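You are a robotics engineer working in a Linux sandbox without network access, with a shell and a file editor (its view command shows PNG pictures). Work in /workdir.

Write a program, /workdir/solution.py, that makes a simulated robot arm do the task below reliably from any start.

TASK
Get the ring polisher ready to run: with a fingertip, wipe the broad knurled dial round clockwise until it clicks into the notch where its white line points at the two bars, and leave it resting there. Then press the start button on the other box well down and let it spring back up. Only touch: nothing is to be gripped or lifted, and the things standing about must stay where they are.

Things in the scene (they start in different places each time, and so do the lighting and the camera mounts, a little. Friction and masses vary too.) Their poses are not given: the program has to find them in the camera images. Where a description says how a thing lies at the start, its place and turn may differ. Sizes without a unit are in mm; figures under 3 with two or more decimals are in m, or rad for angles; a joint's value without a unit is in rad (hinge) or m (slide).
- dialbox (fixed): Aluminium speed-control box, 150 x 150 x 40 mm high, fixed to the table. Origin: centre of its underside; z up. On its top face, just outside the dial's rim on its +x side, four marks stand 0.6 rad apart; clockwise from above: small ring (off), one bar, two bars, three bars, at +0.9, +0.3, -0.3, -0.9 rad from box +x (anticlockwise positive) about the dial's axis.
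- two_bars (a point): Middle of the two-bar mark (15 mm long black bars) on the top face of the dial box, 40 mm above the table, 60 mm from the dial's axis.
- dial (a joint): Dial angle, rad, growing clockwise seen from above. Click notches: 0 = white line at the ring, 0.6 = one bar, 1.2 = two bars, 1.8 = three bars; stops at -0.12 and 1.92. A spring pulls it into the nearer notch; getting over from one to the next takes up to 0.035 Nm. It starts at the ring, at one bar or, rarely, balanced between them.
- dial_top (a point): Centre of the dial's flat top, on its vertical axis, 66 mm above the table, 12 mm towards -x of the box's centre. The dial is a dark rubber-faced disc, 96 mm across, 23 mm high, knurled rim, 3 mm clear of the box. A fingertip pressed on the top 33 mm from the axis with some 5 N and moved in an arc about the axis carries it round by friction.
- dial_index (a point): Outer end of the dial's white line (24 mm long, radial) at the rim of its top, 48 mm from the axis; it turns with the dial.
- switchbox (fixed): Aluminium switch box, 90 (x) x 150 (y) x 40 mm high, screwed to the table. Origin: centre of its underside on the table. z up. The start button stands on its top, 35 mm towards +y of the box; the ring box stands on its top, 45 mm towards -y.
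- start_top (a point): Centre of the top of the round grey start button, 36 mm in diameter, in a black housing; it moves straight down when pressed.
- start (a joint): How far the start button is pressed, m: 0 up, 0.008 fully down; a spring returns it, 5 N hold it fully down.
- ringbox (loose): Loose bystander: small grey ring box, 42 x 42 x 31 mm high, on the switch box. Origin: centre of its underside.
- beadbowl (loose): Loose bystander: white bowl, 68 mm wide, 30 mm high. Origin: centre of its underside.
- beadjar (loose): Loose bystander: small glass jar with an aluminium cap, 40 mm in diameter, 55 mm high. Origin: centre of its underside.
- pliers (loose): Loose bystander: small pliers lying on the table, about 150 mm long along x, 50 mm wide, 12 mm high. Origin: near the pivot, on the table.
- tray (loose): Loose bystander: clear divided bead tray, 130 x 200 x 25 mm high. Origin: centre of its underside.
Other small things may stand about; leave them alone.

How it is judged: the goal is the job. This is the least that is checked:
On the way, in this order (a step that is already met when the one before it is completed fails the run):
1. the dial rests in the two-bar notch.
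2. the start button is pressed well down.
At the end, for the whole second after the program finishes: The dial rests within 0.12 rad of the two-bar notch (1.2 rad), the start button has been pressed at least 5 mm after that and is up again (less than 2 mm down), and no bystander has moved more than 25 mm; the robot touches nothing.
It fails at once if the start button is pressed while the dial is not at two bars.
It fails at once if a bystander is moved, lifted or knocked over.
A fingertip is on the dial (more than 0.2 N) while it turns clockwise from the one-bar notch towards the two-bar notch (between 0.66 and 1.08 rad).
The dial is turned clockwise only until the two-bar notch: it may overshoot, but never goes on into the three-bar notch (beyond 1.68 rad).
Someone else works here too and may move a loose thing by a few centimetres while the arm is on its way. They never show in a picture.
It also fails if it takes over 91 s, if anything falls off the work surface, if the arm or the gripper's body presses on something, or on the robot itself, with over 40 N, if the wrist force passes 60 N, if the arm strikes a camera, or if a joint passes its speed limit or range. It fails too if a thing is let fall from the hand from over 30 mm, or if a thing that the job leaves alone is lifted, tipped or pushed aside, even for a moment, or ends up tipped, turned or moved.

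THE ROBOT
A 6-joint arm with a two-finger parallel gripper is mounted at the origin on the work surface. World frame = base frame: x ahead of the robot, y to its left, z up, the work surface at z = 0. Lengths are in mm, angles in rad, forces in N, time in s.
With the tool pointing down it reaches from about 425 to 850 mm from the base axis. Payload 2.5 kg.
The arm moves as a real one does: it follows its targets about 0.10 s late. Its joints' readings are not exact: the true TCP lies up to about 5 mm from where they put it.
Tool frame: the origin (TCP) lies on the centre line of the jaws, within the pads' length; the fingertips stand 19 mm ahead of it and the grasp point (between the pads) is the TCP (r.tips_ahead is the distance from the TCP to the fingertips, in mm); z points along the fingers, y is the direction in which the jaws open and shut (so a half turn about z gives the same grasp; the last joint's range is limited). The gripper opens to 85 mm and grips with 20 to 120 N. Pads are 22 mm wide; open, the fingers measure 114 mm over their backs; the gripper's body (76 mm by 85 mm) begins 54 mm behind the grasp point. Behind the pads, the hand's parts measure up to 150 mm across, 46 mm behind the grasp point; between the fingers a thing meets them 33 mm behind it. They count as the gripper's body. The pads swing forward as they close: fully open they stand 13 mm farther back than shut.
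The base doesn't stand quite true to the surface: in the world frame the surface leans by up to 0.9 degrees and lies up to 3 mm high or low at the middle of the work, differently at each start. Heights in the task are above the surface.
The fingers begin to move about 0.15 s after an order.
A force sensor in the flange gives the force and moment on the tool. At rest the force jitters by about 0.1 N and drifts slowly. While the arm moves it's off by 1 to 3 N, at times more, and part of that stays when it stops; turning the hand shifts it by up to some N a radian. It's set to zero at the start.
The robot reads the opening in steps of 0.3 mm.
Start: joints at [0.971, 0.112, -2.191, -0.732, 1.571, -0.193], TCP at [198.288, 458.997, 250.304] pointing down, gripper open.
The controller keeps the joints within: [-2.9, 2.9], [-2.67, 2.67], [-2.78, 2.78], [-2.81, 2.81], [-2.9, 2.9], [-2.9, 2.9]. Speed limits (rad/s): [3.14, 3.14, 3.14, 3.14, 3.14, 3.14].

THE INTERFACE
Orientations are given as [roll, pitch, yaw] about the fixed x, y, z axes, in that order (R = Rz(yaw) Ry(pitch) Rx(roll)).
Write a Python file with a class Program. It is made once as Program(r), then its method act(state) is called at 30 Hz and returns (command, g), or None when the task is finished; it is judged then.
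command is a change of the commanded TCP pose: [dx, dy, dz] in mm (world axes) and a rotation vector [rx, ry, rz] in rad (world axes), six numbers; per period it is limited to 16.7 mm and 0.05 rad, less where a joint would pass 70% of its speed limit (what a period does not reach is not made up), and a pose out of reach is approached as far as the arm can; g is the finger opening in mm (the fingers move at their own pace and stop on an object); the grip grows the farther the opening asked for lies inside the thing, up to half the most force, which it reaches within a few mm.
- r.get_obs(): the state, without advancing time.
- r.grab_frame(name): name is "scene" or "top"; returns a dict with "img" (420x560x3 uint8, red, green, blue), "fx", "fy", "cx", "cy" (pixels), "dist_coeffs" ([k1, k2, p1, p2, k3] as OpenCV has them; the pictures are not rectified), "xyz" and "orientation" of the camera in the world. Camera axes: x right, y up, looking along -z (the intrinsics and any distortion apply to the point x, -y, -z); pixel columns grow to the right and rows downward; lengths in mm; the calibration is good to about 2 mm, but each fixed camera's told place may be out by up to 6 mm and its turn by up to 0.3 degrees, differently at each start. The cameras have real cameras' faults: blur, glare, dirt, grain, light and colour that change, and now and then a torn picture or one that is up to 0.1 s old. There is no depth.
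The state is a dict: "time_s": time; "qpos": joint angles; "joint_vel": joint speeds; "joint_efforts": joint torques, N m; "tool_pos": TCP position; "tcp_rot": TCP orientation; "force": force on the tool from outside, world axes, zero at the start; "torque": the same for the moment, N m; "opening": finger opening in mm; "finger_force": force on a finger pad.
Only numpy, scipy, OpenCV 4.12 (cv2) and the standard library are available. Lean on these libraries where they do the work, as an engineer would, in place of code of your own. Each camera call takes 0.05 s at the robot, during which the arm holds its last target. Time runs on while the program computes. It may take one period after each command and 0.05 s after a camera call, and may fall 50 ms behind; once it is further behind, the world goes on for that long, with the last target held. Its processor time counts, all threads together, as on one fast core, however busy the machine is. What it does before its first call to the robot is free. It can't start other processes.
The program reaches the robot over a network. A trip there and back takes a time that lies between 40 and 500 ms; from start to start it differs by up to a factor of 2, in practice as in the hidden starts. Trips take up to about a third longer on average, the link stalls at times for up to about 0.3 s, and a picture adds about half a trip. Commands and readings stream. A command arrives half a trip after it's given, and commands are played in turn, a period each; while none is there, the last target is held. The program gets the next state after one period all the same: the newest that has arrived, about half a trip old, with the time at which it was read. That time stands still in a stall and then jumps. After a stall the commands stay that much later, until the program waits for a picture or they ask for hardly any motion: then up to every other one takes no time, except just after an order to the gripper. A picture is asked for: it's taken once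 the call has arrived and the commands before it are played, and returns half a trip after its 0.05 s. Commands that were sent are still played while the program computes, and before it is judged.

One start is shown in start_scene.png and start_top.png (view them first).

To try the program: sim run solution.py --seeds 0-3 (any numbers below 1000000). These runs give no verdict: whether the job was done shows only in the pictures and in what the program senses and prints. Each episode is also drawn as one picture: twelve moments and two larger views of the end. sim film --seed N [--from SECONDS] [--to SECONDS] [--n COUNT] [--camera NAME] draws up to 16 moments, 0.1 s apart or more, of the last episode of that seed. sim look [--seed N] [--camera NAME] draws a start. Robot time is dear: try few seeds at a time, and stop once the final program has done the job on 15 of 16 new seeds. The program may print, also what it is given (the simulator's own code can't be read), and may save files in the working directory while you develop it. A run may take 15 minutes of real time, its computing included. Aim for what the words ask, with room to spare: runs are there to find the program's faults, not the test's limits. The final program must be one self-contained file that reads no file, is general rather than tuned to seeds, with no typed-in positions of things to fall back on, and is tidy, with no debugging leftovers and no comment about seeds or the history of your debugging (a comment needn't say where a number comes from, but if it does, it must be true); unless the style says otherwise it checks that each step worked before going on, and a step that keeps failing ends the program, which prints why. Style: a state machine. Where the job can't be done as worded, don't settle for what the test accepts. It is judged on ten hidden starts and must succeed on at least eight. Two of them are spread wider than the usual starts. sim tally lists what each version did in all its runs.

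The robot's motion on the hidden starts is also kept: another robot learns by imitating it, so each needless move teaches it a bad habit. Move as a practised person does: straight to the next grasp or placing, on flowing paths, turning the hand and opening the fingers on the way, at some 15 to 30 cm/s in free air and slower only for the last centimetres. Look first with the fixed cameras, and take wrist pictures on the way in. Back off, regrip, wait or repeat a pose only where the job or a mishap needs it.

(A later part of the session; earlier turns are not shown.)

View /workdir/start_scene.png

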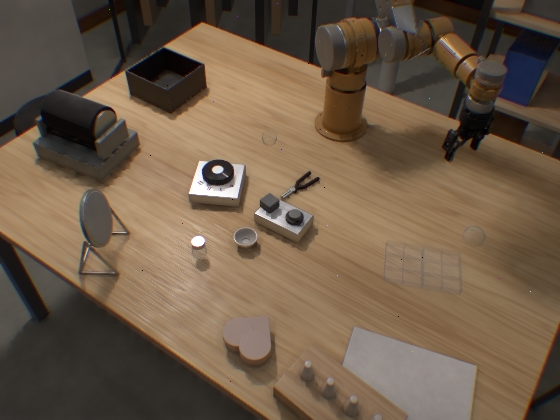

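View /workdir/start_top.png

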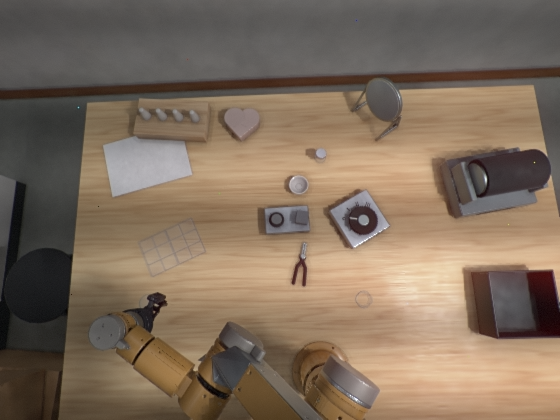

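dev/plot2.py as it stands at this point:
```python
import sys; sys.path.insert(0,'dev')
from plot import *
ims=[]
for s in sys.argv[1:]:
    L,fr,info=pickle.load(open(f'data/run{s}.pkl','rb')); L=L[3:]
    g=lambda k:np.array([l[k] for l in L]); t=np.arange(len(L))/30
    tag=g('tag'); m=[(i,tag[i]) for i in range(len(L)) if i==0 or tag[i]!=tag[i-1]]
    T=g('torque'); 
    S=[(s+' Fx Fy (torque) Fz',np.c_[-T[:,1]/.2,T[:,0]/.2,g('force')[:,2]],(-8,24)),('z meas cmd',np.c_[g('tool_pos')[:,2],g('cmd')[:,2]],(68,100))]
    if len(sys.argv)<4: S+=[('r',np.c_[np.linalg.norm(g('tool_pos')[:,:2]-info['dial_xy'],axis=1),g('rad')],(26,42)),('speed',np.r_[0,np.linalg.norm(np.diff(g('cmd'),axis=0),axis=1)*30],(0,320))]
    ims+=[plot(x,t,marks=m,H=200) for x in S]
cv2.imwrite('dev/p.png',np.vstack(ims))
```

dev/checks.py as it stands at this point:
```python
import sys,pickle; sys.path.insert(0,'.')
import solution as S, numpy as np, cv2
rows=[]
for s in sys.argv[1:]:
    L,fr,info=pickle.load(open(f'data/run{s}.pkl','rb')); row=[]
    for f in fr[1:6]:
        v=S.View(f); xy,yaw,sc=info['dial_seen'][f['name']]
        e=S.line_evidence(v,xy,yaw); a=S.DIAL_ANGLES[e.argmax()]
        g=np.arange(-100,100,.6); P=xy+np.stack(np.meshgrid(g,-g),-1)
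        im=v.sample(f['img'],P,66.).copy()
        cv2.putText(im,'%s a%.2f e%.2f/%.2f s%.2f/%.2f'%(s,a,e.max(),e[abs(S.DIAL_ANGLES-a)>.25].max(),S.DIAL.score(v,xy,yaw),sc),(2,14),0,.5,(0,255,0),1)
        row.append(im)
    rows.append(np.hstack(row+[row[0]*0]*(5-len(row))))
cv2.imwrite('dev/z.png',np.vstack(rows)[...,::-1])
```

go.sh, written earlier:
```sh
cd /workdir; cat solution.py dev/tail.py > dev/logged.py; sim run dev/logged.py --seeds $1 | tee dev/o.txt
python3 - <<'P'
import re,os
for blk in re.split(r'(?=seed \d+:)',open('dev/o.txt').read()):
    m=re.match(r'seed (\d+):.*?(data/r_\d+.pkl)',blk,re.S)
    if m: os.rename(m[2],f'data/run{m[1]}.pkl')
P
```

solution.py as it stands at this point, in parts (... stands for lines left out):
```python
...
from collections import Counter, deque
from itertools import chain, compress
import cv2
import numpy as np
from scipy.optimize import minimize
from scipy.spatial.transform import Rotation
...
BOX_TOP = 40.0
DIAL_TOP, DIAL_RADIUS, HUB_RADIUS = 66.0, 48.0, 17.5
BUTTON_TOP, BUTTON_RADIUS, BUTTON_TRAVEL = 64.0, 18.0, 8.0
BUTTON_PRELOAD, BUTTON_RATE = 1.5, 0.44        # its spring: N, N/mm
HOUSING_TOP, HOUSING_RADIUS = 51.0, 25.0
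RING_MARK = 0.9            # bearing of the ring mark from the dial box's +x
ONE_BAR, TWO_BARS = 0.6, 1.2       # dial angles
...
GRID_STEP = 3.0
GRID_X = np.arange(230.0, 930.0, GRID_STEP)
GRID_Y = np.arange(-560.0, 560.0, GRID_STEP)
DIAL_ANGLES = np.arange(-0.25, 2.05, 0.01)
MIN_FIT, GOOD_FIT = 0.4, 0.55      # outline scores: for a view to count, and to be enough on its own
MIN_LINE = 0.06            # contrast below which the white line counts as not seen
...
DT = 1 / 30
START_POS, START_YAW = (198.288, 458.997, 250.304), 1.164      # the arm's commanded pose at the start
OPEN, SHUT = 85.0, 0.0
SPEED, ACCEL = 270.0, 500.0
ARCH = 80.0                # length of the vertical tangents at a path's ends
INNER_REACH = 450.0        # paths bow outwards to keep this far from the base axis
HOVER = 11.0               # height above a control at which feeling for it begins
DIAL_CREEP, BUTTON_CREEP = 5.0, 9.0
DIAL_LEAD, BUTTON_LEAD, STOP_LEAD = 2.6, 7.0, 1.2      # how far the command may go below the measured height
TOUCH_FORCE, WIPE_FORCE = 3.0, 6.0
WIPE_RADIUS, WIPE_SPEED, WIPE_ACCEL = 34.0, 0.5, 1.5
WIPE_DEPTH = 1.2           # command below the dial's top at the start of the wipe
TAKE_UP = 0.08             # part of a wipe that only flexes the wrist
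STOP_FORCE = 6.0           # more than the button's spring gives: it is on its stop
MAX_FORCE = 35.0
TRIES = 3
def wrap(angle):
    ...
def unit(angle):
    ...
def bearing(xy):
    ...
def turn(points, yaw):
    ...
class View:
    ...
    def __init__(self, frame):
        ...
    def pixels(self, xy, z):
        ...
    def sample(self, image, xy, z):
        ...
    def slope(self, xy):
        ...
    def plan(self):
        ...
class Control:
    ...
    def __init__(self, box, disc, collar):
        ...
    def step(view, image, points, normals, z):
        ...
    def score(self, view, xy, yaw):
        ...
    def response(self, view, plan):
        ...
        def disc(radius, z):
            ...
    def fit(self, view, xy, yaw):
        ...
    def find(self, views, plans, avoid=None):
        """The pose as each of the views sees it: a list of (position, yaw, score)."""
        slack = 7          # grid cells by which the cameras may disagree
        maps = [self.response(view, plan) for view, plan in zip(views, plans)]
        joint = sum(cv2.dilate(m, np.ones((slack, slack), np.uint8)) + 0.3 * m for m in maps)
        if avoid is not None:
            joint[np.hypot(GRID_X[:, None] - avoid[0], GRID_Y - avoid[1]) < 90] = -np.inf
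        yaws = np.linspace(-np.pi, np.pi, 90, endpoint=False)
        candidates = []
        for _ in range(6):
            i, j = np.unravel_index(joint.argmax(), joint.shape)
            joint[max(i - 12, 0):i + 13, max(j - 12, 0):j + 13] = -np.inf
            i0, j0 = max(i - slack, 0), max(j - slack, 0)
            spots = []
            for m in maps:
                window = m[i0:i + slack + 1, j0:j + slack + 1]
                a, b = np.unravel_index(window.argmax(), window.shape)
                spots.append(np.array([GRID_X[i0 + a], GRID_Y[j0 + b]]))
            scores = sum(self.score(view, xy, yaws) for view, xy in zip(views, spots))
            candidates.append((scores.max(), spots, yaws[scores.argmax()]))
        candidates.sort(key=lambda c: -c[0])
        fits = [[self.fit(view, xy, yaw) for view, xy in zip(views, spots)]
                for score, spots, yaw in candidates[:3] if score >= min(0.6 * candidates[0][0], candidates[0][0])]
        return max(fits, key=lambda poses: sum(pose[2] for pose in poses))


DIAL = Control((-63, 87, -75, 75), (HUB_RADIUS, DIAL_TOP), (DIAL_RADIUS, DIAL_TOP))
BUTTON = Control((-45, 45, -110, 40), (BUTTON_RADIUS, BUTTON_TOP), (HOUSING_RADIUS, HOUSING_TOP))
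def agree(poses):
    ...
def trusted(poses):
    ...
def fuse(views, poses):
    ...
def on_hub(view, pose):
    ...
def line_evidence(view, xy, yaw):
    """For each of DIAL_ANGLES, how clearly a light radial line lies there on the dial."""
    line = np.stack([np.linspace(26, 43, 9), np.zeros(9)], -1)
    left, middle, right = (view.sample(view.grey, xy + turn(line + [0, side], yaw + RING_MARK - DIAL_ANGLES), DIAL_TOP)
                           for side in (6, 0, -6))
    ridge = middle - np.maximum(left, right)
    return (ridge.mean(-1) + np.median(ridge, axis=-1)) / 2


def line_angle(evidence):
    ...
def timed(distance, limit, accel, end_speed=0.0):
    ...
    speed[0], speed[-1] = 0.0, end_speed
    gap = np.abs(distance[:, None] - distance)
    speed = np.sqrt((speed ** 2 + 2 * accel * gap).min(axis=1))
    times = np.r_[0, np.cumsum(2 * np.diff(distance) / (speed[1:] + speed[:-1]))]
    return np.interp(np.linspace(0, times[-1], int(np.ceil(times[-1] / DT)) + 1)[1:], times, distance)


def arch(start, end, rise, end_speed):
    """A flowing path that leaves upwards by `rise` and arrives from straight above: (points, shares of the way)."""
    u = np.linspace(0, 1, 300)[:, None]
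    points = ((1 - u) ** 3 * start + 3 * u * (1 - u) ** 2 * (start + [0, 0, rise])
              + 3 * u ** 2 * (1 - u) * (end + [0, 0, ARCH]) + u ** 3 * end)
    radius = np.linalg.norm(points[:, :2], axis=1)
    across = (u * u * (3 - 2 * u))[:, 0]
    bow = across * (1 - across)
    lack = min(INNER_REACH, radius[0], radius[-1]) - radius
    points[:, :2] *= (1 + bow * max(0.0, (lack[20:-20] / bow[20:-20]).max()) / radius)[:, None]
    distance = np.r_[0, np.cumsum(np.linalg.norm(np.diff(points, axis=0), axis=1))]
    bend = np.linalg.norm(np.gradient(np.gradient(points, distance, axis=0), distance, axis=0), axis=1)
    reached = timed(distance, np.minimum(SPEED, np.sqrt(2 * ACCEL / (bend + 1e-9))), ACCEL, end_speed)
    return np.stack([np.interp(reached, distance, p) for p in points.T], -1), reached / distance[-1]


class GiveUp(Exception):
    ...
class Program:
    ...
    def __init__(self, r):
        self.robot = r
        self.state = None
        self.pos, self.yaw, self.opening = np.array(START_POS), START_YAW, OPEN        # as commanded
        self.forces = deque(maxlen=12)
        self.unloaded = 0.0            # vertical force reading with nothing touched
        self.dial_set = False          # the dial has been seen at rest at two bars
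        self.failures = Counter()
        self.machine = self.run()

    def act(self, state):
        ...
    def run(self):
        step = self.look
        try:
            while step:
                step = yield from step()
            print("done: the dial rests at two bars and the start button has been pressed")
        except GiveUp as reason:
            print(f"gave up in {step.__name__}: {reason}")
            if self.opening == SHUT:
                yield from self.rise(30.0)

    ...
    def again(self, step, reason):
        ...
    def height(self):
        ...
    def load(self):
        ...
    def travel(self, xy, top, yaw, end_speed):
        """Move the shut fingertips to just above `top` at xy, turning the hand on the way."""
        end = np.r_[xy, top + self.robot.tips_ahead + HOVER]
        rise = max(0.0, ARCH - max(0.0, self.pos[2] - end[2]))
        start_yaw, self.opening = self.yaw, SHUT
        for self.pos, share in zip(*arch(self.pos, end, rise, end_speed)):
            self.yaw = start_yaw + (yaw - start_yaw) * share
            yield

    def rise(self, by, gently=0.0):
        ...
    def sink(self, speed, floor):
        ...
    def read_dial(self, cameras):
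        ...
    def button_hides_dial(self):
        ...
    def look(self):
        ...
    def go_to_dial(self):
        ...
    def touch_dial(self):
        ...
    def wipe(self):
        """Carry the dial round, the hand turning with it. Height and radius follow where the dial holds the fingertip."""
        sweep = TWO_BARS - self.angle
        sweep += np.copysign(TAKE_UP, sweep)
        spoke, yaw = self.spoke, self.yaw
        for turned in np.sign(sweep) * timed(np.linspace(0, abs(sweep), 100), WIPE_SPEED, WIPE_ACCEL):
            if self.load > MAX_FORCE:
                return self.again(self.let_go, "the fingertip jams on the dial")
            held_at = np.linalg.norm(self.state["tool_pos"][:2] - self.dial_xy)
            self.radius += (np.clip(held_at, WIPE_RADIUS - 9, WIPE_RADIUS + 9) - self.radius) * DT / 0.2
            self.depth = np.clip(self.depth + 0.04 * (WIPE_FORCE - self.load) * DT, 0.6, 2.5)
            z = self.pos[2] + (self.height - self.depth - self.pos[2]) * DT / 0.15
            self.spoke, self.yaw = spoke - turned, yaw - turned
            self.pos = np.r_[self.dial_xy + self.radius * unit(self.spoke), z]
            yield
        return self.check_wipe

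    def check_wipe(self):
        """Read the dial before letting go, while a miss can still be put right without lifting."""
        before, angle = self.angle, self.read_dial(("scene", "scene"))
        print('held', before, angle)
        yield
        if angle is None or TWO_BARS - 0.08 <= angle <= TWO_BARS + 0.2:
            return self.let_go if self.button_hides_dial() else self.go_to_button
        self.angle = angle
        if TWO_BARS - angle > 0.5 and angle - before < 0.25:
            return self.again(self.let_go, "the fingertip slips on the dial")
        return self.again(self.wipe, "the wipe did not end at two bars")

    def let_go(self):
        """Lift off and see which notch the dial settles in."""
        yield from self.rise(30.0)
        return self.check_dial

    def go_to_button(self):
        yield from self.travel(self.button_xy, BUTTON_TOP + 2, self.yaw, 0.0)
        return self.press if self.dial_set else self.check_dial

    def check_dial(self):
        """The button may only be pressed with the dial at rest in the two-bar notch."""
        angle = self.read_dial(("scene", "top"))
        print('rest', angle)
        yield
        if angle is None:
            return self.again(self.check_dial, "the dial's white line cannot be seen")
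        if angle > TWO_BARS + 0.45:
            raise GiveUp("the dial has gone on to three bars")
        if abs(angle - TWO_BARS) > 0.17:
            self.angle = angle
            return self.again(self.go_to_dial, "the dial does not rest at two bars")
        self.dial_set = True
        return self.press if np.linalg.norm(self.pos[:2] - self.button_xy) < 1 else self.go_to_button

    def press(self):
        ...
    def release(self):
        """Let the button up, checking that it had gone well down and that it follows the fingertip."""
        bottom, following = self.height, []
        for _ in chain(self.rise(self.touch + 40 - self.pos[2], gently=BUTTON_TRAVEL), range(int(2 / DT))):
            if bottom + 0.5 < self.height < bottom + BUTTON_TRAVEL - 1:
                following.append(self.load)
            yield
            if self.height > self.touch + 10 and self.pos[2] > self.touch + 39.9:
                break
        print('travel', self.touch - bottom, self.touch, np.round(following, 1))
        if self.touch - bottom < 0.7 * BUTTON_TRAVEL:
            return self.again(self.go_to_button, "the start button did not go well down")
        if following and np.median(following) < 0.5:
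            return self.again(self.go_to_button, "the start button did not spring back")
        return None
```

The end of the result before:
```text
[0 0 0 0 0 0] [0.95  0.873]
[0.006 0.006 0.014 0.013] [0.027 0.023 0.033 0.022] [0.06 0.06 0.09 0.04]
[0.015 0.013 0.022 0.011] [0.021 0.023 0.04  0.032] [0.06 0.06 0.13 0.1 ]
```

```bash
cd /workdir; bash dev/go.sh 18,19,77,82 | grep -v drawn; python3 dev/plot2.py 18 19 77 82; python3 dev/checks.py 18 19 77 82
```

View /workdir/dev/p.png

View /workdir/dev/z.png

```text
seed 18: ran (18.26 s, 0.06 s of it while the program computed)
  peaks (forces smoothed over 0.04 s; joint_speed as a share of its limit): {'wrist_N': 14.02, 'joint_speed': 0.19}
  printed:
    held 0.6400000000000008 1.3100000000000014
    rest 1.2400000000000013
    travel 7.945814776349948 87.01677257603329 [4.5 3.3 2.7 2.7]
    done: the dial rests at two bars and the start button has been pressed
    data/r_264479.pkl
seed 19: ran (21.24 s, 0.1 s of it while the program computed)
  peaks (forces smoothed over 0.04 s; joint_speed as a share of its limit): {'wrist_N': 27.85, 'joint_speed': 0.2}
  printed:
    held 0.6100000000000008 1.3200000000000014
    rest 1.2500000000000013
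    travel 8.479415603165265 86.90197853118936 [4.8 4.1 3.4 3.2 3.  2.7 2.7]
    done: the dial rests at two bars and the start button has been pressed
    data/r_281792.pkl
seed 77: ran (24.03 s)
  peaks (forces smoothed over 0.04 s; joint_speed as a share of its limit): {'wrist_N': 25.07, 'joint_speed': 0.22}
  printed:
    held 0.04000000000000026 1.3900000000000015
    rest 1.2900000000000014
    travel 8.077212656653359 81.23734886886825 [4.4 3.9 3.8 3.7 3.6 2.9 2.7 2.7 2.6]
    done: the dial rests at two bars and the start button has been pressed
    data/r_287168.pkl
seed 82: ran (25.36 s, 0.06 s of it while the program computed)
  peaks (forces smoothed over 0.04 s; joint_speed as a share of its limit): {'wrist_N': 15.39, 'joint_speed': 0.19}
  printed:
    held -0.009999999999999787 1.0700000000000012
    the wipe did not end at two bars; trying again
    held 1.0700000000000012 1.2300000000000013
    rest 1.2400000000000013
    travel 8.425317358533562 89.52635066648688 [4.1 4.1 4.1 2.4 1.8 1.6 1.5 0.7 0.7 0.7 0.7]
    done: the dial rests at two bars and the start button has been pressed
    data/r_298279.pkl
4 run
```

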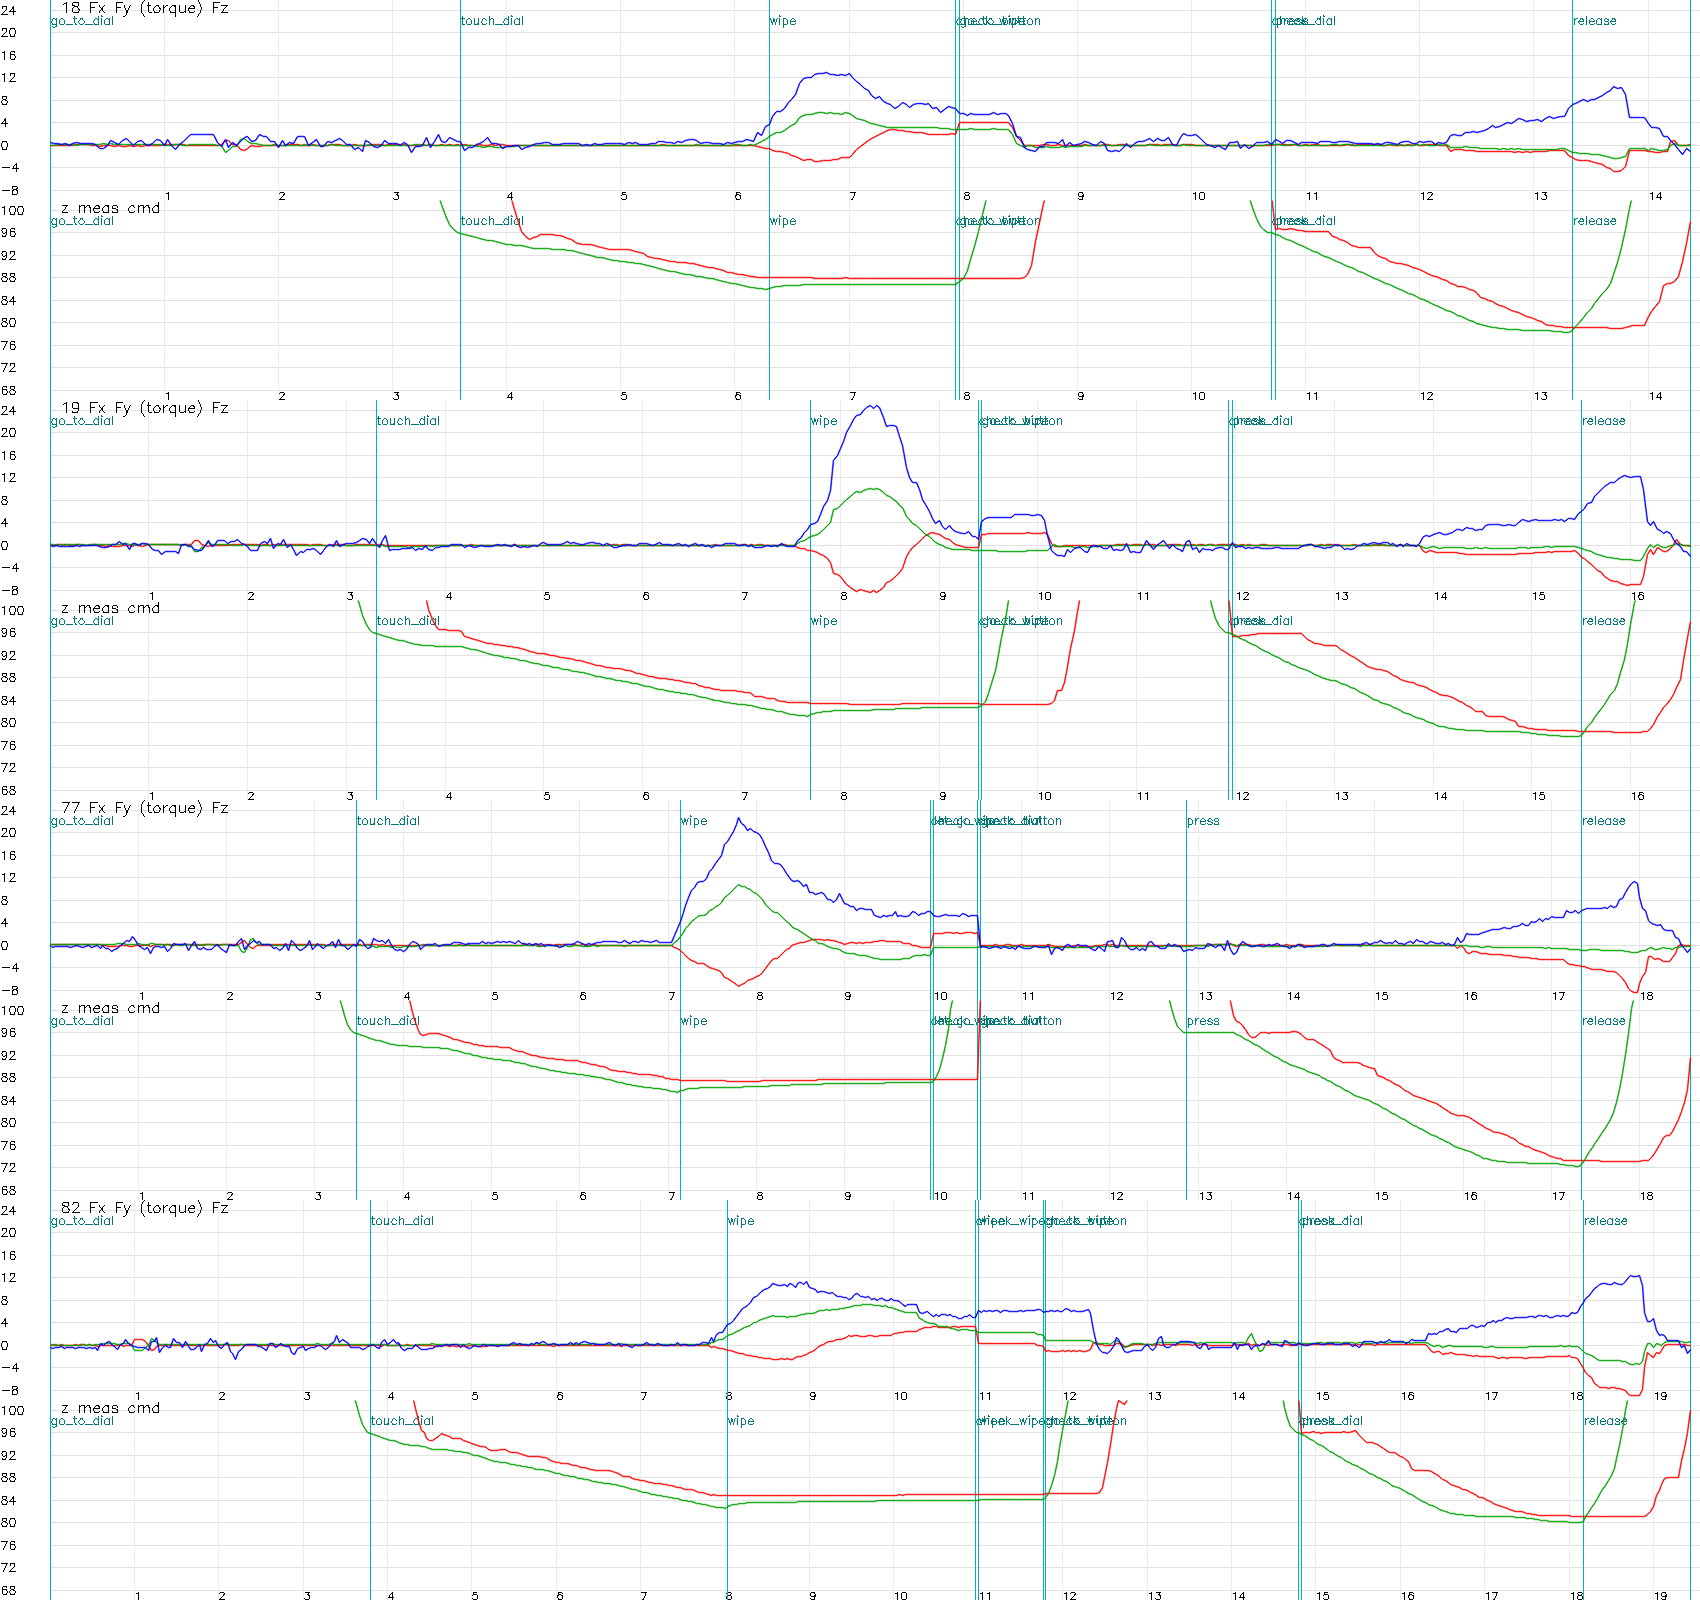

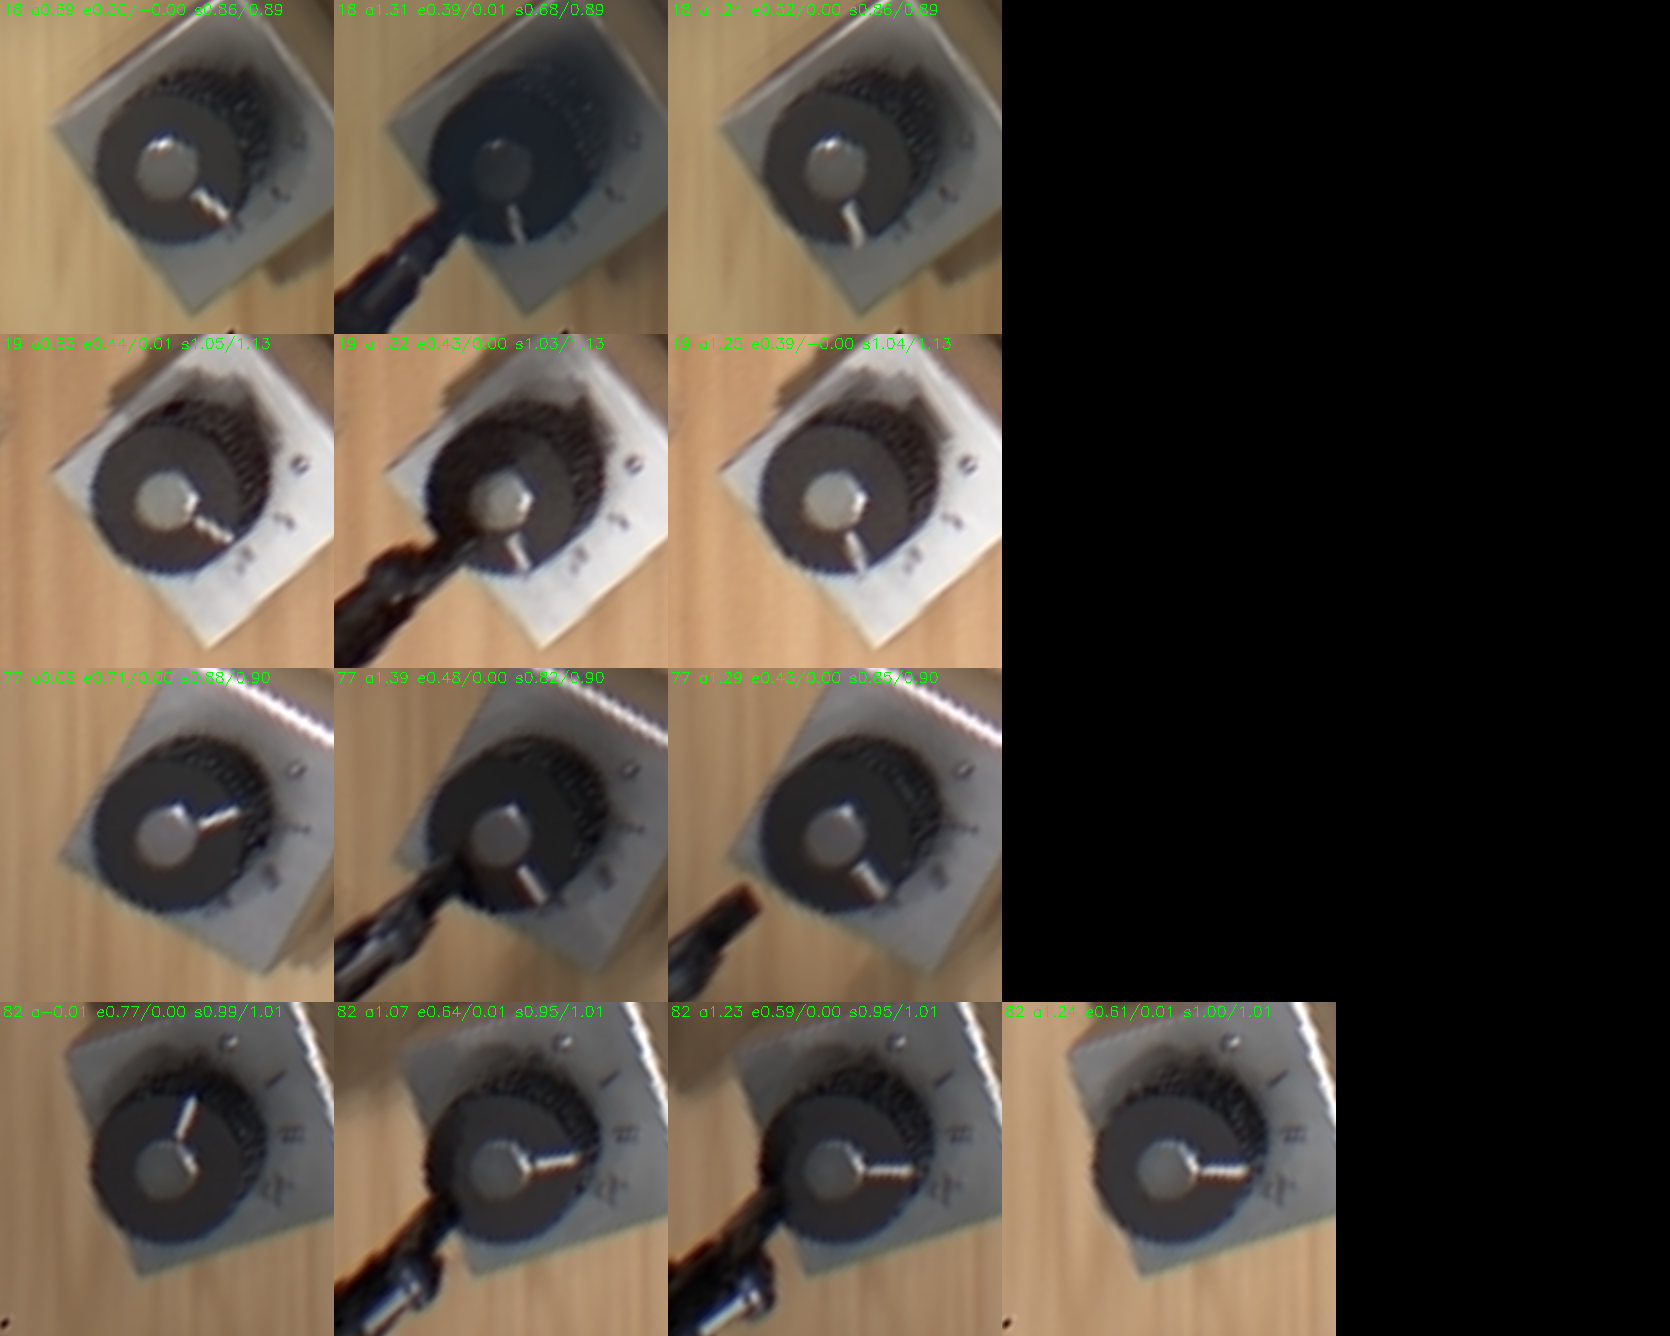

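```bash
cd /workdir; python3 - <<'E'
import re
s=open('solution.py').read()
def rep(a,b):
    global s
    assert s.count(a)==1,a
    s=s.replace(a,b)
rep("""            self.depth = np.clip(self.depth + 0.04 * (WIPE_FORCE - self.load) * DT, 0.6, 2.5)
""","""            # The excess is capped because the peak of the touch-down is still arriving in the readings.
            excess = min(self.load - WIPE_FORCE, 3.0)
            self.depth = np.clip(self.depth - 0.05 * excess * DT, 0.8, 2.5)
""")
rep('''def arch(start, end, rise, end_speed):
    """A flowing path that leaves upwards by `rise` and arrives from straight above: (points, shares of the way)."""
''','''def arch(start, end, end_speed):
    """A flowing path that clears what stands between and arrives from above: (points, shares of the way)."""
    drop = min(ARCH, np.linalg.norm(end[:2] - start[:2]) / 2)
    rise = np.clip(end[2] + drop - start[2], 0, drop)
''')
rep("(end + [0, 0, ARCH])","(end + [0, 0, drop])")
rep("        rise = max(0.0, ARCH - max(0.0, self.pos[2] - end[2]))\n","")
rep("arch(self.pos, end, rise, end_speed)","arch(self.pos, end, end_speed)")
rep("        print('held', before, angle)\n","")
rep("        print('rest', angle)\n","")
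rep("        print('travel', self.touch - bottom, self.touch, np.round(following, 1))\n","")
rep("bottom + BUTTON_TRAVEL - 1:","bottom + BUTTON_TRAVEL - 2:")
rep('''        if abs(angle - TWO_BARS) > 0.17:
            self.angle = angle
''','''        self.angle = angle
        if abs(angle - TWO_BARS) > 0.17:
''')
rep('''            print("done: the dial rests at two bars and the start button has been pressed")
''','')
rep('''did not spring back")
''','''did not spring back")
        print(f"done: dial at {self.angle:.2f} rad, start button pressed {self.touch - bottom:.1f} mm and released")
''')
rep('''        fits = [[self.fit(view, xy, yaw) for view, xy in zip(views, spots)]
                for score, spots, yaw in candidates[:3] if score >= min(0.6 * candidates[0][0], candidates[0][0])]
''','''        cutoff = candidates[0][0] - 0.4 * abs(candidates[0][0])
        fits = [[self.fit(view, xy, yaw) for view, xy in zip(views, spots)]
                for score, spots, yaw in candidates[:3] if score >= cutoff]
''')
rep('''        self.dial_set = False          # the dial has been seen at rest at two bars
''','''        self.dial_xy = self.button_xy = self.scene_slope = None
        self.dial_seen = {}            # the dial's pose as each trusted camera sees it
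        self.angle = None              # the dial's angle as last read
        self.dial_set = False          # the dial has been seen at rest at two bars
        self.spoke = self.radius = self.depth = None       # the fingertip's commanded place on the dial
        self.touch = None              # TCP height at which the fingertip meets the button
''')
rep('''    def go_to_button(self):
''','''    def go_to_button(self):
        """Bring the fingertip over the start button."""
''')
rep('''        """Carry the dial round, the hand turning with it. Height and radius follow where the dial holds the fingertip."""''','''        """Carry the dial round, turning the hand with it. Height and radius follow the measured fingertip."""''')
rep('''    left, middle, right = (view.sample(view.grey, xy + turn(line + [0, side], yaw + RING_MARK - DIAL_ANGLES), DIAL_TOP)
                           for side in (6, 0, -6))''','''    bearings = yaw + RING_MARK - DIAL_ANGLES
    left, middle, right = (view.sample(view.grey, xy + turn(line + [0, side], bearings), DIAL_TOP)
                           for side in (6, 0, -6))''')
open('solution.py','w').write(s)
E
python3 - <<'E'
import sys; sys.path.insert(0,'/workdir')
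import solution as S, numpy as np, warnings; warnings.simplefilter('error')
A=np.array
for a,b in [((198,459,250),(350,-300,96)),((500,0,125),(500,0,96)),((500,0,116),(520,30,96)),((330,-280,85),(400,330,96)),((500,0,85),(500,180,96))]:
    p,sh=S.arch(A(a,float),A(b,float),0.); d=np.linalg.norm(np.diff(np.vstack([a,p]),axis=0),axis=1)
    print(len(p)/30,d.max()*30,p[-1],np.hypot(p[:,0],p[:,1]).min(),p[:,2].max())
E
sed -n '1,60p;240,480p' solution.py; sim run solution.py --seeds 1000-1007
```

```text
3.9 268.78579040498533 [ 350. -300.   96.] 449.9972702356485 249.9537736737248
0.5 112.12272005835175 [500.   0.  96.] 499.9999999999999 124.74200169569257
0.6 140.92642530213308 [520.  30.  96.] 500.15321430106883 115.98244260184701
3.066666666666667 269.81500671642516 [400. 330.  96.] 432.78100044956614 150.7820280399804
1.4333333333333333 269.43436519018417 [500. 180.  96.] 500.0000000125565 150.7671647684365
"""Ready the ring polisher: wipe the dial round to two bars, then press the start button.

Both controls are found by fitting their outlines to the two fixed cameras. The shut fingers
serve as one fingertip. Readings come back most of a second after a command, so in contact
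the commanded pose is only ever led a short way past the measured one; that bounds the force
however late the readings are.
"""
from collections import Counter, deque
from itertools import chain, compress

import cv2
import numpy as np
from scipy.optimize import minimize
from scipy.spatial.transform import Rotation

cv2.setNumThreads(1)

# The things (mm, rad)
BOX_TOP = 40.0
DIAL_TOP, DIAL_RADIUS, HUB_RADIUS = 66.0, 48.0, 17.5
BUTTON_TOP, BUTTON_RADIUS, BUTTON_TRAVEL = 64.0, 18.0, 8.0
BUTTON_PRELOAD, BUTTON_RATE = 1.5, 0.44        # its spring: N, N/mm
HOUSING_TOP, HOUSING_RADIUS = 51.0, 25.0
RING_MARK = 0.9            # bearing of the ring mark from the dial box's +x
ONE_BAR, TWO_BARS = 0.6, 1.2       # dial angles

# Vision
GRID_STEP = 3.0
GRID_X = np.arange(230.0, 930.0, GRID_STEP)
GRID_Y = np.arange(-560.0, 560.0, GRID_STEP)
DIAL_ANGLES = np.arange(-0.25, 2.05, 0.01)
MIN_FIT, GOOD_FIT = 0.4, 0.55      # outline scores: for a view to count, and to be enough on its own
MIN_LINE = 0.06            # contrast below which the white line counts as not seen

# Motion (mm, rad, s, N)
DT = 1 / 30
START_POS, START_YAW = (198.288, 458.997, 250.304), 1.164      # the arm's commanded pose at the start
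OPEN, SHUT = 85.0, 0.0
SPEED, ACCEL = 270.0, 500.0
ARCH = 80.0                # length of the vertical tangents at a path's ends
INNER_REACH = 450.0        # paths bow outwards to keep this far from the base axis
HOVER = 11.0               # height above a control at which feeling for it begins
DIAL_CREEP, BUTTON_CREEP = 5.0, 9.0
DIAL_LEAD, BUTTON_LEAD, STOP_LEAD = 2.6, 7.0, 1.2      # how far the command may go below the measured height
TOUCH_FORCE, WIPE_FORCE = 3.0, 6.0
WIPE_RADIUS, WIPE_SPEED, WIPE_ACCEL = 34.0, 0.5, 1.5
WIPE_DEPTH = 1.2           # command below the dial's top at the start of the wipe
TAKE_UP = 0.08             # part of a wipe that only flexes the wrist
STOP_FORCE = 6.0           # more than the button's spring gives: it is on its stop
MAX_FORCE = 35.0
TRIES = 3


def wrap(angle):
    return (angle + np.pi) % (2 * np.pi) - np.pi


def unit(angle):
    return np.stack([np.cos(angle), np.sin(angle)], -1)

    """The dial angle, if one stands out clearly; else None."""
    angle = DIAL_ANGLES[evidence.argmax()]
    rival = evidence[np.abs(DIAL_ANGLES - angle) > 0.25].max()
    return angle if evidence.max() > max(MIN_LINE, 2 * rival) else None


def timed(distance, limit, accel, end_speed=0.0):
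    """Distances reached, one per period, along a path with the given speed limit at each point."""
    speed = np.broadcast_to(limit, distance.shape).astype(float)
    speed[0], speed[-1] = 0.0, end_speed
    gap = np.abs(distance[:, None] - distance)
    speed = np.sqrt((speed ** 2 + 2 * accel * gap).min(axis=1))
    times = np.r_[0, np.cumsum(2 * np.diff(distance) / (speed[1:] + speed[:-1]))]
    return np.interp(np.linspace(0, times[-1], int(np.ceil(times[-1] / DT)) + 1)[1:], times, distance)


def arch(start, end, end_speed):
    """A flowing path that clears what stands between and arrives from above: (points, shares of the way)."""
    drop = min(ARCH, np.linalg.norm(end[:2] - start[:2]) / 2)
    rise = np.clip(end[2] + drop - start[2], 0, drop)
    u = np.linspace(0, 1, 300)[:, None]
    points = ((1 - u) ** 3 * start + 3 * u * (1 - u) ** 2 * (start + [0, 0, rise])
              + 3 * u ** 2 * (1 - u) * (end + [0, 0, drop]) + u ** 3 * end)
    radius = np.linalg.norm(points[:, :2], axis=1)
    across = (u * u * (3 - 2 * u))[:, 0]
    bow = across * (1 - across)
    lack = min(INNER_REACH, radius[0], radius[-1]) - radius
    points[:, :2] *= (1 + bow * max(0.0, (lack[20:-20] / bow[20:-20]).max()) / radius)[:, None]
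    distance = np.r_[0, np.cumsum(np.linalg.norm(np.diff(points, axis=0), axis=1))]
    bend = np.linalg.norm(np.gradient(np.gradient(points, distance, axis=0), distance, axis=0), axis=1)
    reached = timed(distance, np.minimum(SPEED, np.sqrt(2 * ACCEL / (bend + 1e-9))), ACCEL, end_speed)
    return np.stack([np.interp(reached, distance, p) for p in points.T], -1), reached / distance[-1]


class GiveUp(Exception):
    """A step cannot be done; the message says why."""


class Program:
    """A state machine. Each state yields once per period, having set the wanted pose, and returns the next state."""

    def __init__(self, r):
        self.robot = r
        self.state = None
        self.pos, self.yaw, self.opening = np.array(START_POS), START_YAW, OPEN        # as commanded
        self.forces = deque(maxlen=12)
        self.unloaded = 0.0            # vertical force reading with nothing touched
        self.dial_xy = self.button_xy = self.scene_slope = None
        self.dial_seen = {}            # the dial's pose as each trusted camera sees it
        self.angle = None              # the dial's angle as last read
        self.dial_set = False          # the dial has been seen at rest at two bars
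        self.spoke = self.radius = self.depth = None       # the fingertip's commanded place on the dial
        self.touch = None              # TCP height at which the fingertip meets the button
        self.failures = Counter()
        self.machine = self.run()

    def act(self, state):
        self.state = state
        self.forces.append(state["force"][2])
        pos, yaw = self.pos, self.yaw
        try:
            next(self.machine)
        except StopIteration:
            return None
        return np.r_[self.pos - pos, 0, 0, self.yaw - yaw], self.opening

    def run(self):
        step = self.look
        try:
            while step:
                step = yield from step()
        except GiveUp as reason:
            print(f"gave up in {step.__name__}: {reason}")
            if self.opening == SHUT:
                yield from self.rise(30.0)

    # Helpers

    def again(self, step, reason):
        """Count a failure and return the state to try again from."""
        self.failures[reason] += 1
        if self.failures[reason] > TRIES:
            raise GiveUp(reason)
        print(f"{reason}; trying again")
        return step

    @property
    def height(self):
        return self.state["tool_pos"][2]

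    @property
    def load(self):
        """Upward force on the fingertip."""
        return np.median(list(self.forces)[-3:]) - self.unloaded

    def travel(self, xy, top, yaw, end_speed):
        """Move the shut fingertips to just above `top` at xy, turning the hand on the way."""
        end = np.r_[xy, top + self.robot.tips_ahead + HOVER]
        start_yaw, self.opening = self.yaw, SHUT
        for self.pos, share in zip(*arch(self.pos, end, end_speed)):
            self.yaw = start_yaw + (yaw - start_yaw) * share
            yield

    def rise(self, by, gently=0.0):
        """Go straight up, slowly for the first `gently` mm."""
        start, way = self.pos, np.linspace(0, by, 200)
        for distance in timed(way, np.where(way < gently, 25.0, SPEED), ACCEL):
            self.pos = start + [0, 0, distance]
            yield

    def sink(self, speed, floor):
        """Go down for one period, easing off towards the floor."""
        self.pos = self.pos - [0, 0, np.clip((self.pos[2] - floor) / 0.2, 0, speed) * DT]

    def read_dial(self, cameras):
        """The dial's angle from the first of these cameras that shows it, else None."""
        for camera in cameras:
            if camera in self.dial_seen:
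                view = View(self.robot.grab_frame(camera))
                xy, yaw, score = self.dial_seen[camera]
                angle = line_angle(line_evidence(view, xy, yaw))
                if angle is not None and DIAL.score(view, xy, yaw) > 0.3 * score:
                    return angle
        return None

    def button_hides_dial(self):
        """Whether the arm, when over the button, may stand in the scene camera's view of the dial."""
        rise = np.linspace(0, 450, 20)[:, None, None]
        sight = self.dial_xy + rise * self.scene_slope
        arm = np.linspace(0.6, 1, 10)[:, None] * self.button_xy
        return np.linalg.norm(sight - arm, axis=-1).min() < 130

    # States

    def look(self):
        """Find both controls and read the dial. One camera will do if both cannot be made to agree."""
        cameras = ("top", "scene")
        views = [View(self.robot.grab_frame(camera)) for camera in cameras]
        plans = [view.plan() for view in views]
        dial = DIAL.find(views, plans)
        self.dial_xy = fuse(views, dial)
        button = BUTTON.find(views, plans, avoid=self.dial_xy)
        self.button_xy = fuse(views, button)
        yield
        for name, poses in (("dial", dial), ("start button", button)):
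            unclear = f"the {name} is not clearly seen"
            if max(pose[2] for pose in poses) < GOOD_FIT or not (agree(poses) or self.failures[unclear]):
                return self.again(self.look, unclear)
        self.dial_seen = {camera: on_hub(view, pose)
                          for camera, view, pose in compress(zip(cameras, views, dial), trusted(dial))}
        self.scene_slope = views[1].slope(self.dial_xy)
        evidence = sum(line_evidence(view, *self.dial_seen[camera][:2])
                       for camera, view in zip(cameras, views) if camera in self.dial_seen)
        self.angle = line_angle(evidence)
        if self.angle is None or self.angle > ONE_BAR + 0.2:
            return self.again(self.look, "the dial's white line is not seen at the ring or at one bar")
        return self.go_to_dial

    def go_to_dial(self):
        """Bring the fingertip over the start of the wipe.

        The wipe is on the dial's right as seen from the base. There the dial gives way along the
        arm's reach, so friction cannot wedge the wrist down. It also keeps off the white line.
        """
        sweep = TWO_BARS - self.angle
        line = bearing(sum(unit(yaw) for _, yaw, _ in self.dial_seen.values())) + RING_MARK - TWO_BARS
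        end = bearing(self.dial_xy) - np.pi / 2 - 0.4 * sweep
        gap = wrap(line - end)
        if abs(gap) < 0.75:
            end -= np.copysign(0.75, gap) - gap
        self.spoke, self.radius = end + sweep, WIPE_RADIUS
        yield from self.travel(self.dial_xy + self.radius * unit(self.spoke), DIAL_TOP,
                               self.spoke + np.pi / 2, DIAL_CREEP)
        return self.touch_dial

    def touch_dial(self):
        """Feel down for the dial's top."""
        hover, arrived = self.pos[2], False
        for _ in range(int(12 / DT)):
            if not arrived:
                self.unloaded = np.median(self.forces)
                off = self.state["tool_pos"] - self.pos
                arrived = np.hypot(off[0], off[1]) < 5 and self.height < hover + 5
            elif self.load > TOUCH_FORCE:
                self.depth = WIPE_DEPTH
                return self.wipe
            if self.height < hover - HOVER - 14:
                break
            self.sink(DIAL_CREEP, (min(self.height, hover) if arrived else hover) - DIAL_LEAD)
            yield
        raise GiveUp("the dial is not felt where it was seen")

    def wipe(self):
        """Carry the dial round, turning the hand with it. Height and radius follow the measured fingertip."""
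        sweep = TWO_BARS - self.angle
        sweep += np.copysign(TAKE_UP, sweep)
        spoke, yaw = self.spoke, self.yaw
        for turned in np.sign(sweep) * timed(np.linspace(0, abs(sweep), 100), WIPE_SPEED, WIPE_ACCEL):
            if self.load > MAX_FORCE:
                return self.again(self.let_go, "the fingertip jams on the dial")
            held_at = np.linalg.norm(self.state["tool_pos"][:2] - self.dial_xy)
            self.radius += (np.clip(held_at, WIPE_RADIUS - 9, WIPE_RADIUS + 9) - self.radius) * DT / 0.2
            # The excess is capped because the peak of the touch-down is still arriving in the readings.
            excess = min(self.load - WIPE_FORCE, 3.0)
            self.depth = np.clip(self.depth - 0.05 * excess * DT, 0.8, 2.5)
            z = self.pos[2] + (self.height - self.depth - self.pos[2]) * DT / 0.15
            self.spoke, self.yaw = spoke - turned, yaw - turned
            self.pos = np.r_[self.dial_xy + self.radius * unit(self.spoke), z]
            yield
        return self.check_wipe

    def check_wipe(self):
        """Read the dial before letting go, while a miss can still be put right without lifting."""
        before, angle = self.angle, self.read_dial(("scene", "scene"))
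        yield
        if angle is None or TWO_BARS - 0.08 <= angle <= TWO_BARS + 0.2:
            return self.let_go if self.button_hides_dial() else self.go_to_button
        self.angle = angle
        if TWO_BARS - angle > 0.5 and angle - before < 0.25:
            return self.again(self.let_go, "the fingertip slips on the dial")
        return self.again(self.wipe, "the wipe did not end at two bars")

    def let_go(self):
        """Lift off and see which notch the dial settles in."""
        yield from self.rise(30.0)
        return self.check_dial

    def go_to_button(self):
        """Bring the fingertip over the start button."""
        yield from self.travel(self.button_xy, BUTTON_TOP + 2, self.yaw, 0.0)
        return self.press if self.dial_set else self.check_dial

    def check_dial(self):
        """The button may only be pressed with the dial at rest in the two-bar notch."""
        angle = self.read_dial(("scene", "top"))
        yield
        if angle is None:
            return self.again(self.check_dial, "the dial's white line cannot be seen")
        if angle > TWO_BARS + 0.45:
            raise GiveUp("the dial has gone on to three bars")
        self.angle = angle
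seed 1000: ran (17.35 s)
  peaks (forces smoothed over 0.04 s; joint_speed as a share of its limit): {'wrist_N': 15.33, 'joint_speed': 0.19}
  printed:
    done: dial at 1.23 rad, start button pressed 8.0 mm and released
seed 1001: ran (21.5 s)
  peaks (forces smoothed over 0.04 s; joint_speed as a share of its limit): {'wrist_N': 17.59, 'joint_speed': 0.19}
  printed:
    the wipe did not end at two bars; trying again
    done: dial at 1.23 rad, start button pressed 8.0 mm and released
seed 1002: ran (18.78 s)
  peaks (forces smoothed over 0.04 s; joint_speed as a share of its limit): {'wrist_N': 14.58, 'joint_speed': 0.19}
  printed:
    done: dial at 1.24 rad, start button pressed 8.0 mm and released
seed 1003: ran (17.32 s, 0.05 s of it while the program computed)
  peaks (forces smoothed over 0.04 s; joint_speed as a share of its limit): {'wrist_N': 16.31, 'joint_speed': 0.22}
  printed:
    done: dial at 1.23 rad, start button pressed 7.9 mm and released
seed 1004: ran (20.46 s)
  peaks (forces smoothed over 0.04 s; joint_speed as a share of its limit): {'wrist_N': 15.91, 'joint_speed': 0.18}
  printed:
    the start button is not clearly seen; trying again
    done: dial at 1.18 rad, start button pressed 7.8 mm and released
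seed 1005: ran (21.32 s)
  peaks (forces smoothed over 0.04 s; joint_speed as a share of its limit): {'wrist_N': 15.84, 'joint_speed': 0.19}
  printed:
    the wipe did not end at two bars; trying again
    done: dial at 1.25 rad, start button pressed 7.7 mm and released
seed 1006: ran (21.8 s)
  peaks (forces smoothed over 0.04 s; joint_speed as a share of its limit): {'wrist_N': 22.09, 'joint_speed': 0.19}
  printed:
    done: dial at 1.27 rad, start button pressed 8.4 mm and released
seed 1007: ran (17.73 s)
  peaks (forces smoothed over 0.04 s; joint_speed as a share of its limit): {'wrist_N': 15.15, 'joint_speed': 0.19}
  printed:
    done: dial at 1.27 rad, start button pressed 8.1 mm and released
seed 1000 drawn, picture: /workdir/pics/film_35_1000.png
seed 1001 drawn, picture: /workdir/pics/film_35_1001.png
seed 1002 drawn, picture: /workdir/pics/film_35_1002.png
seed 1003 drawn, picture: /workdir/pics/film_35_1003.png
seed 1004 drawn, picture: /workdir/pics/film_35_1004.png
seed 1005 drawn, picture: /workdir/pics/film_35_1005.png
seed 1006 drawn, picture: /workdir/pics/film_35_1006.png
seed 1007 drawn, picture: /workdir/pics/film_35_1007.png
8 run
```

View /workdir/pics/film_35_1004.png

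```bash
cd /workdir; sim run solution.py --seeds 1008-1015; sim tally
```

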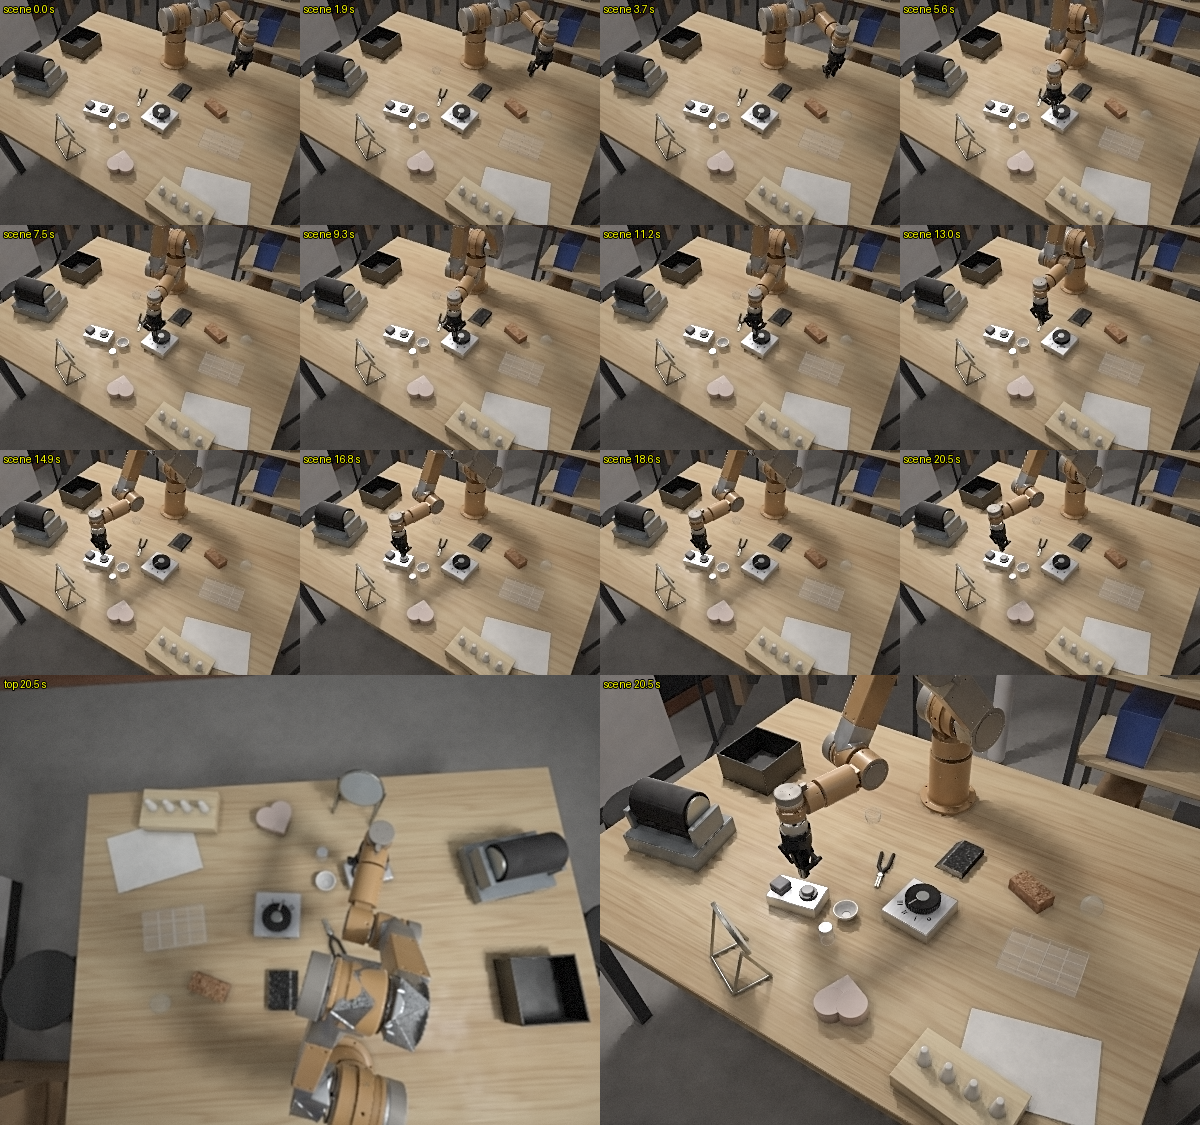

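```text
seed 1008: ran (21.96 s)
  peaks (forces smoothed over 0.04 s; joint_speed as a share of its limit): {'wrist_N': 14.83, 'joint_speed': 0.19}
  printed:
    done: dial at 1.25 rad, start button pressed 8.2 mm and released
seed 1009: ran (18.22 s)
  peaks (forces smoothed over 0.04 s; joint_speed as a share of its limit): {'wrist_N': 19.97, 'joint_speed': 0.18}
  printed:
    done: dial at 1.21 rad, start button pressed 8.1 mm and released
seed 1010: ran (17.86 s)
  peaks (forces smoothed over 0.04 s; joint_speed as a share of its limit): {'wrist_N': 14.76, 'joint_speed': 0.19}
  printed:
    done: dial at 1.21 rad, start button pressed 8.0 mm and released
seed 1011: ran (21.77 s)
  peaks (forces smoothed over 0.04 s; joint_speed as a share of its limit): {'wrist_N': 16.68, 'joint_speed': 0.19}
  printed:
    done: dial at 1.26 rad, start button pressed 8.0 mm and released
seed 1012: ran (17.49 s, 0.05 s of it while the program computed)
  peaks (forces smoothed over 0.04 s; joint_speed as a share of its limit): {'wrist_N': 17.1, 'joint_speed': 0.18}
  printed:
    done: dial at 1.20 rad, start button pressed 8.0 mm and released
seed 1013: ran (21.93 s)
  peaks (forces smoothed over 0.04 s; joint_speed as a share of its limit): {'wrist_N': 16.29, 'joint_speed': 0.19}
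  printed:
    done: dial at 1.20 rad, start button pressed 7.9 mm and released
seed 1014: ran (18.9 s, 0.05 s of it while the program computed)
  peaks (forces smoothed over 0.04 s; joint_speed as a share of its limit): {'wrist_N': 15.53, 'joint_speed': 0.19}
  printed:
    done: dial at 1.21 rad, start button pressed 8.0 mm and released
seed 1015: ran (19.41 s)
  peaks (forces smoothed over 0.04 s; joint_speed as a share of its limit): {'wrist_N': 18.64, 'joint_speed': 0.21}
  printed:
    done: dial at 1.28 rad, start button pressed 8.0 mm and released
seed 1008 drawn, picture: /workdir/pics/film_43_1008.png
seed 1009 drawn, picture: /workdir/pics/film_43_1009.png
seed 1010 drawn, picture: /workdir/pics/film_43_1010.png
seed 1011 drawn, picture: /workdir/pics/film_43_1011.png
seed 1012 drawn, picture: /workdir/pics/film_43_1012.png
seed 1013 drawn, picture: /workdir/pics/film_43_1013.png
seed 1014 drawn, picture: /workdir/pics/film_43_1014.png
seed 1015 drawn, picture: /workdir/pics/film_43_1015.png
8 run
version 1, dev/grab.py: 2 runs, on seeds 0-1; peak wrist force 0 N, highest fall 0 mm, largest shift of a thing to be left alone 0 mm
version 2, dev/grab.py: 14 runs, on seeds 2-15; peak wrist force 0 N, highest fall 0 mm, largest shift of a thing to be left alone 0 mm
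version 3, dev/exp.py: 1 runs, on seeds 8; peak wrist force 61 N, highest fall 0 mm, largest shift of a thing to be left alone 0 mm
version 4, dev/exp.py: 1 runs, on seeds 8; peak wrist force 60 N, highest fall 0 mm, largest shift of a thing to be left alone 0 mm
version 5, dev/logged.py: 1 runs, on seeds 8; peak wrist force 49 N, highest fall 0 mm, largest shift of a thing to be left alone 0 mm
version 6, dev/logged.py: 4 runs, on seeds 0-1,7,11; peak wrist force 30 N, highest fall 0 mm, largest shift of a thing to be left alone 0 mm
version 7, dev/logged.py: 4 runs, on seeds 18-19,77,82; peak wrist force 28 N, highest fall 0 mm, largest shift of a thing to be left alone 0 mm
version 8, solution.py as it stands: 16 runs, on seeds 1000-1015; peak wrist force 22 N, highest fall 0 mm, largest shift of a thing to be left alone 0 mm
```

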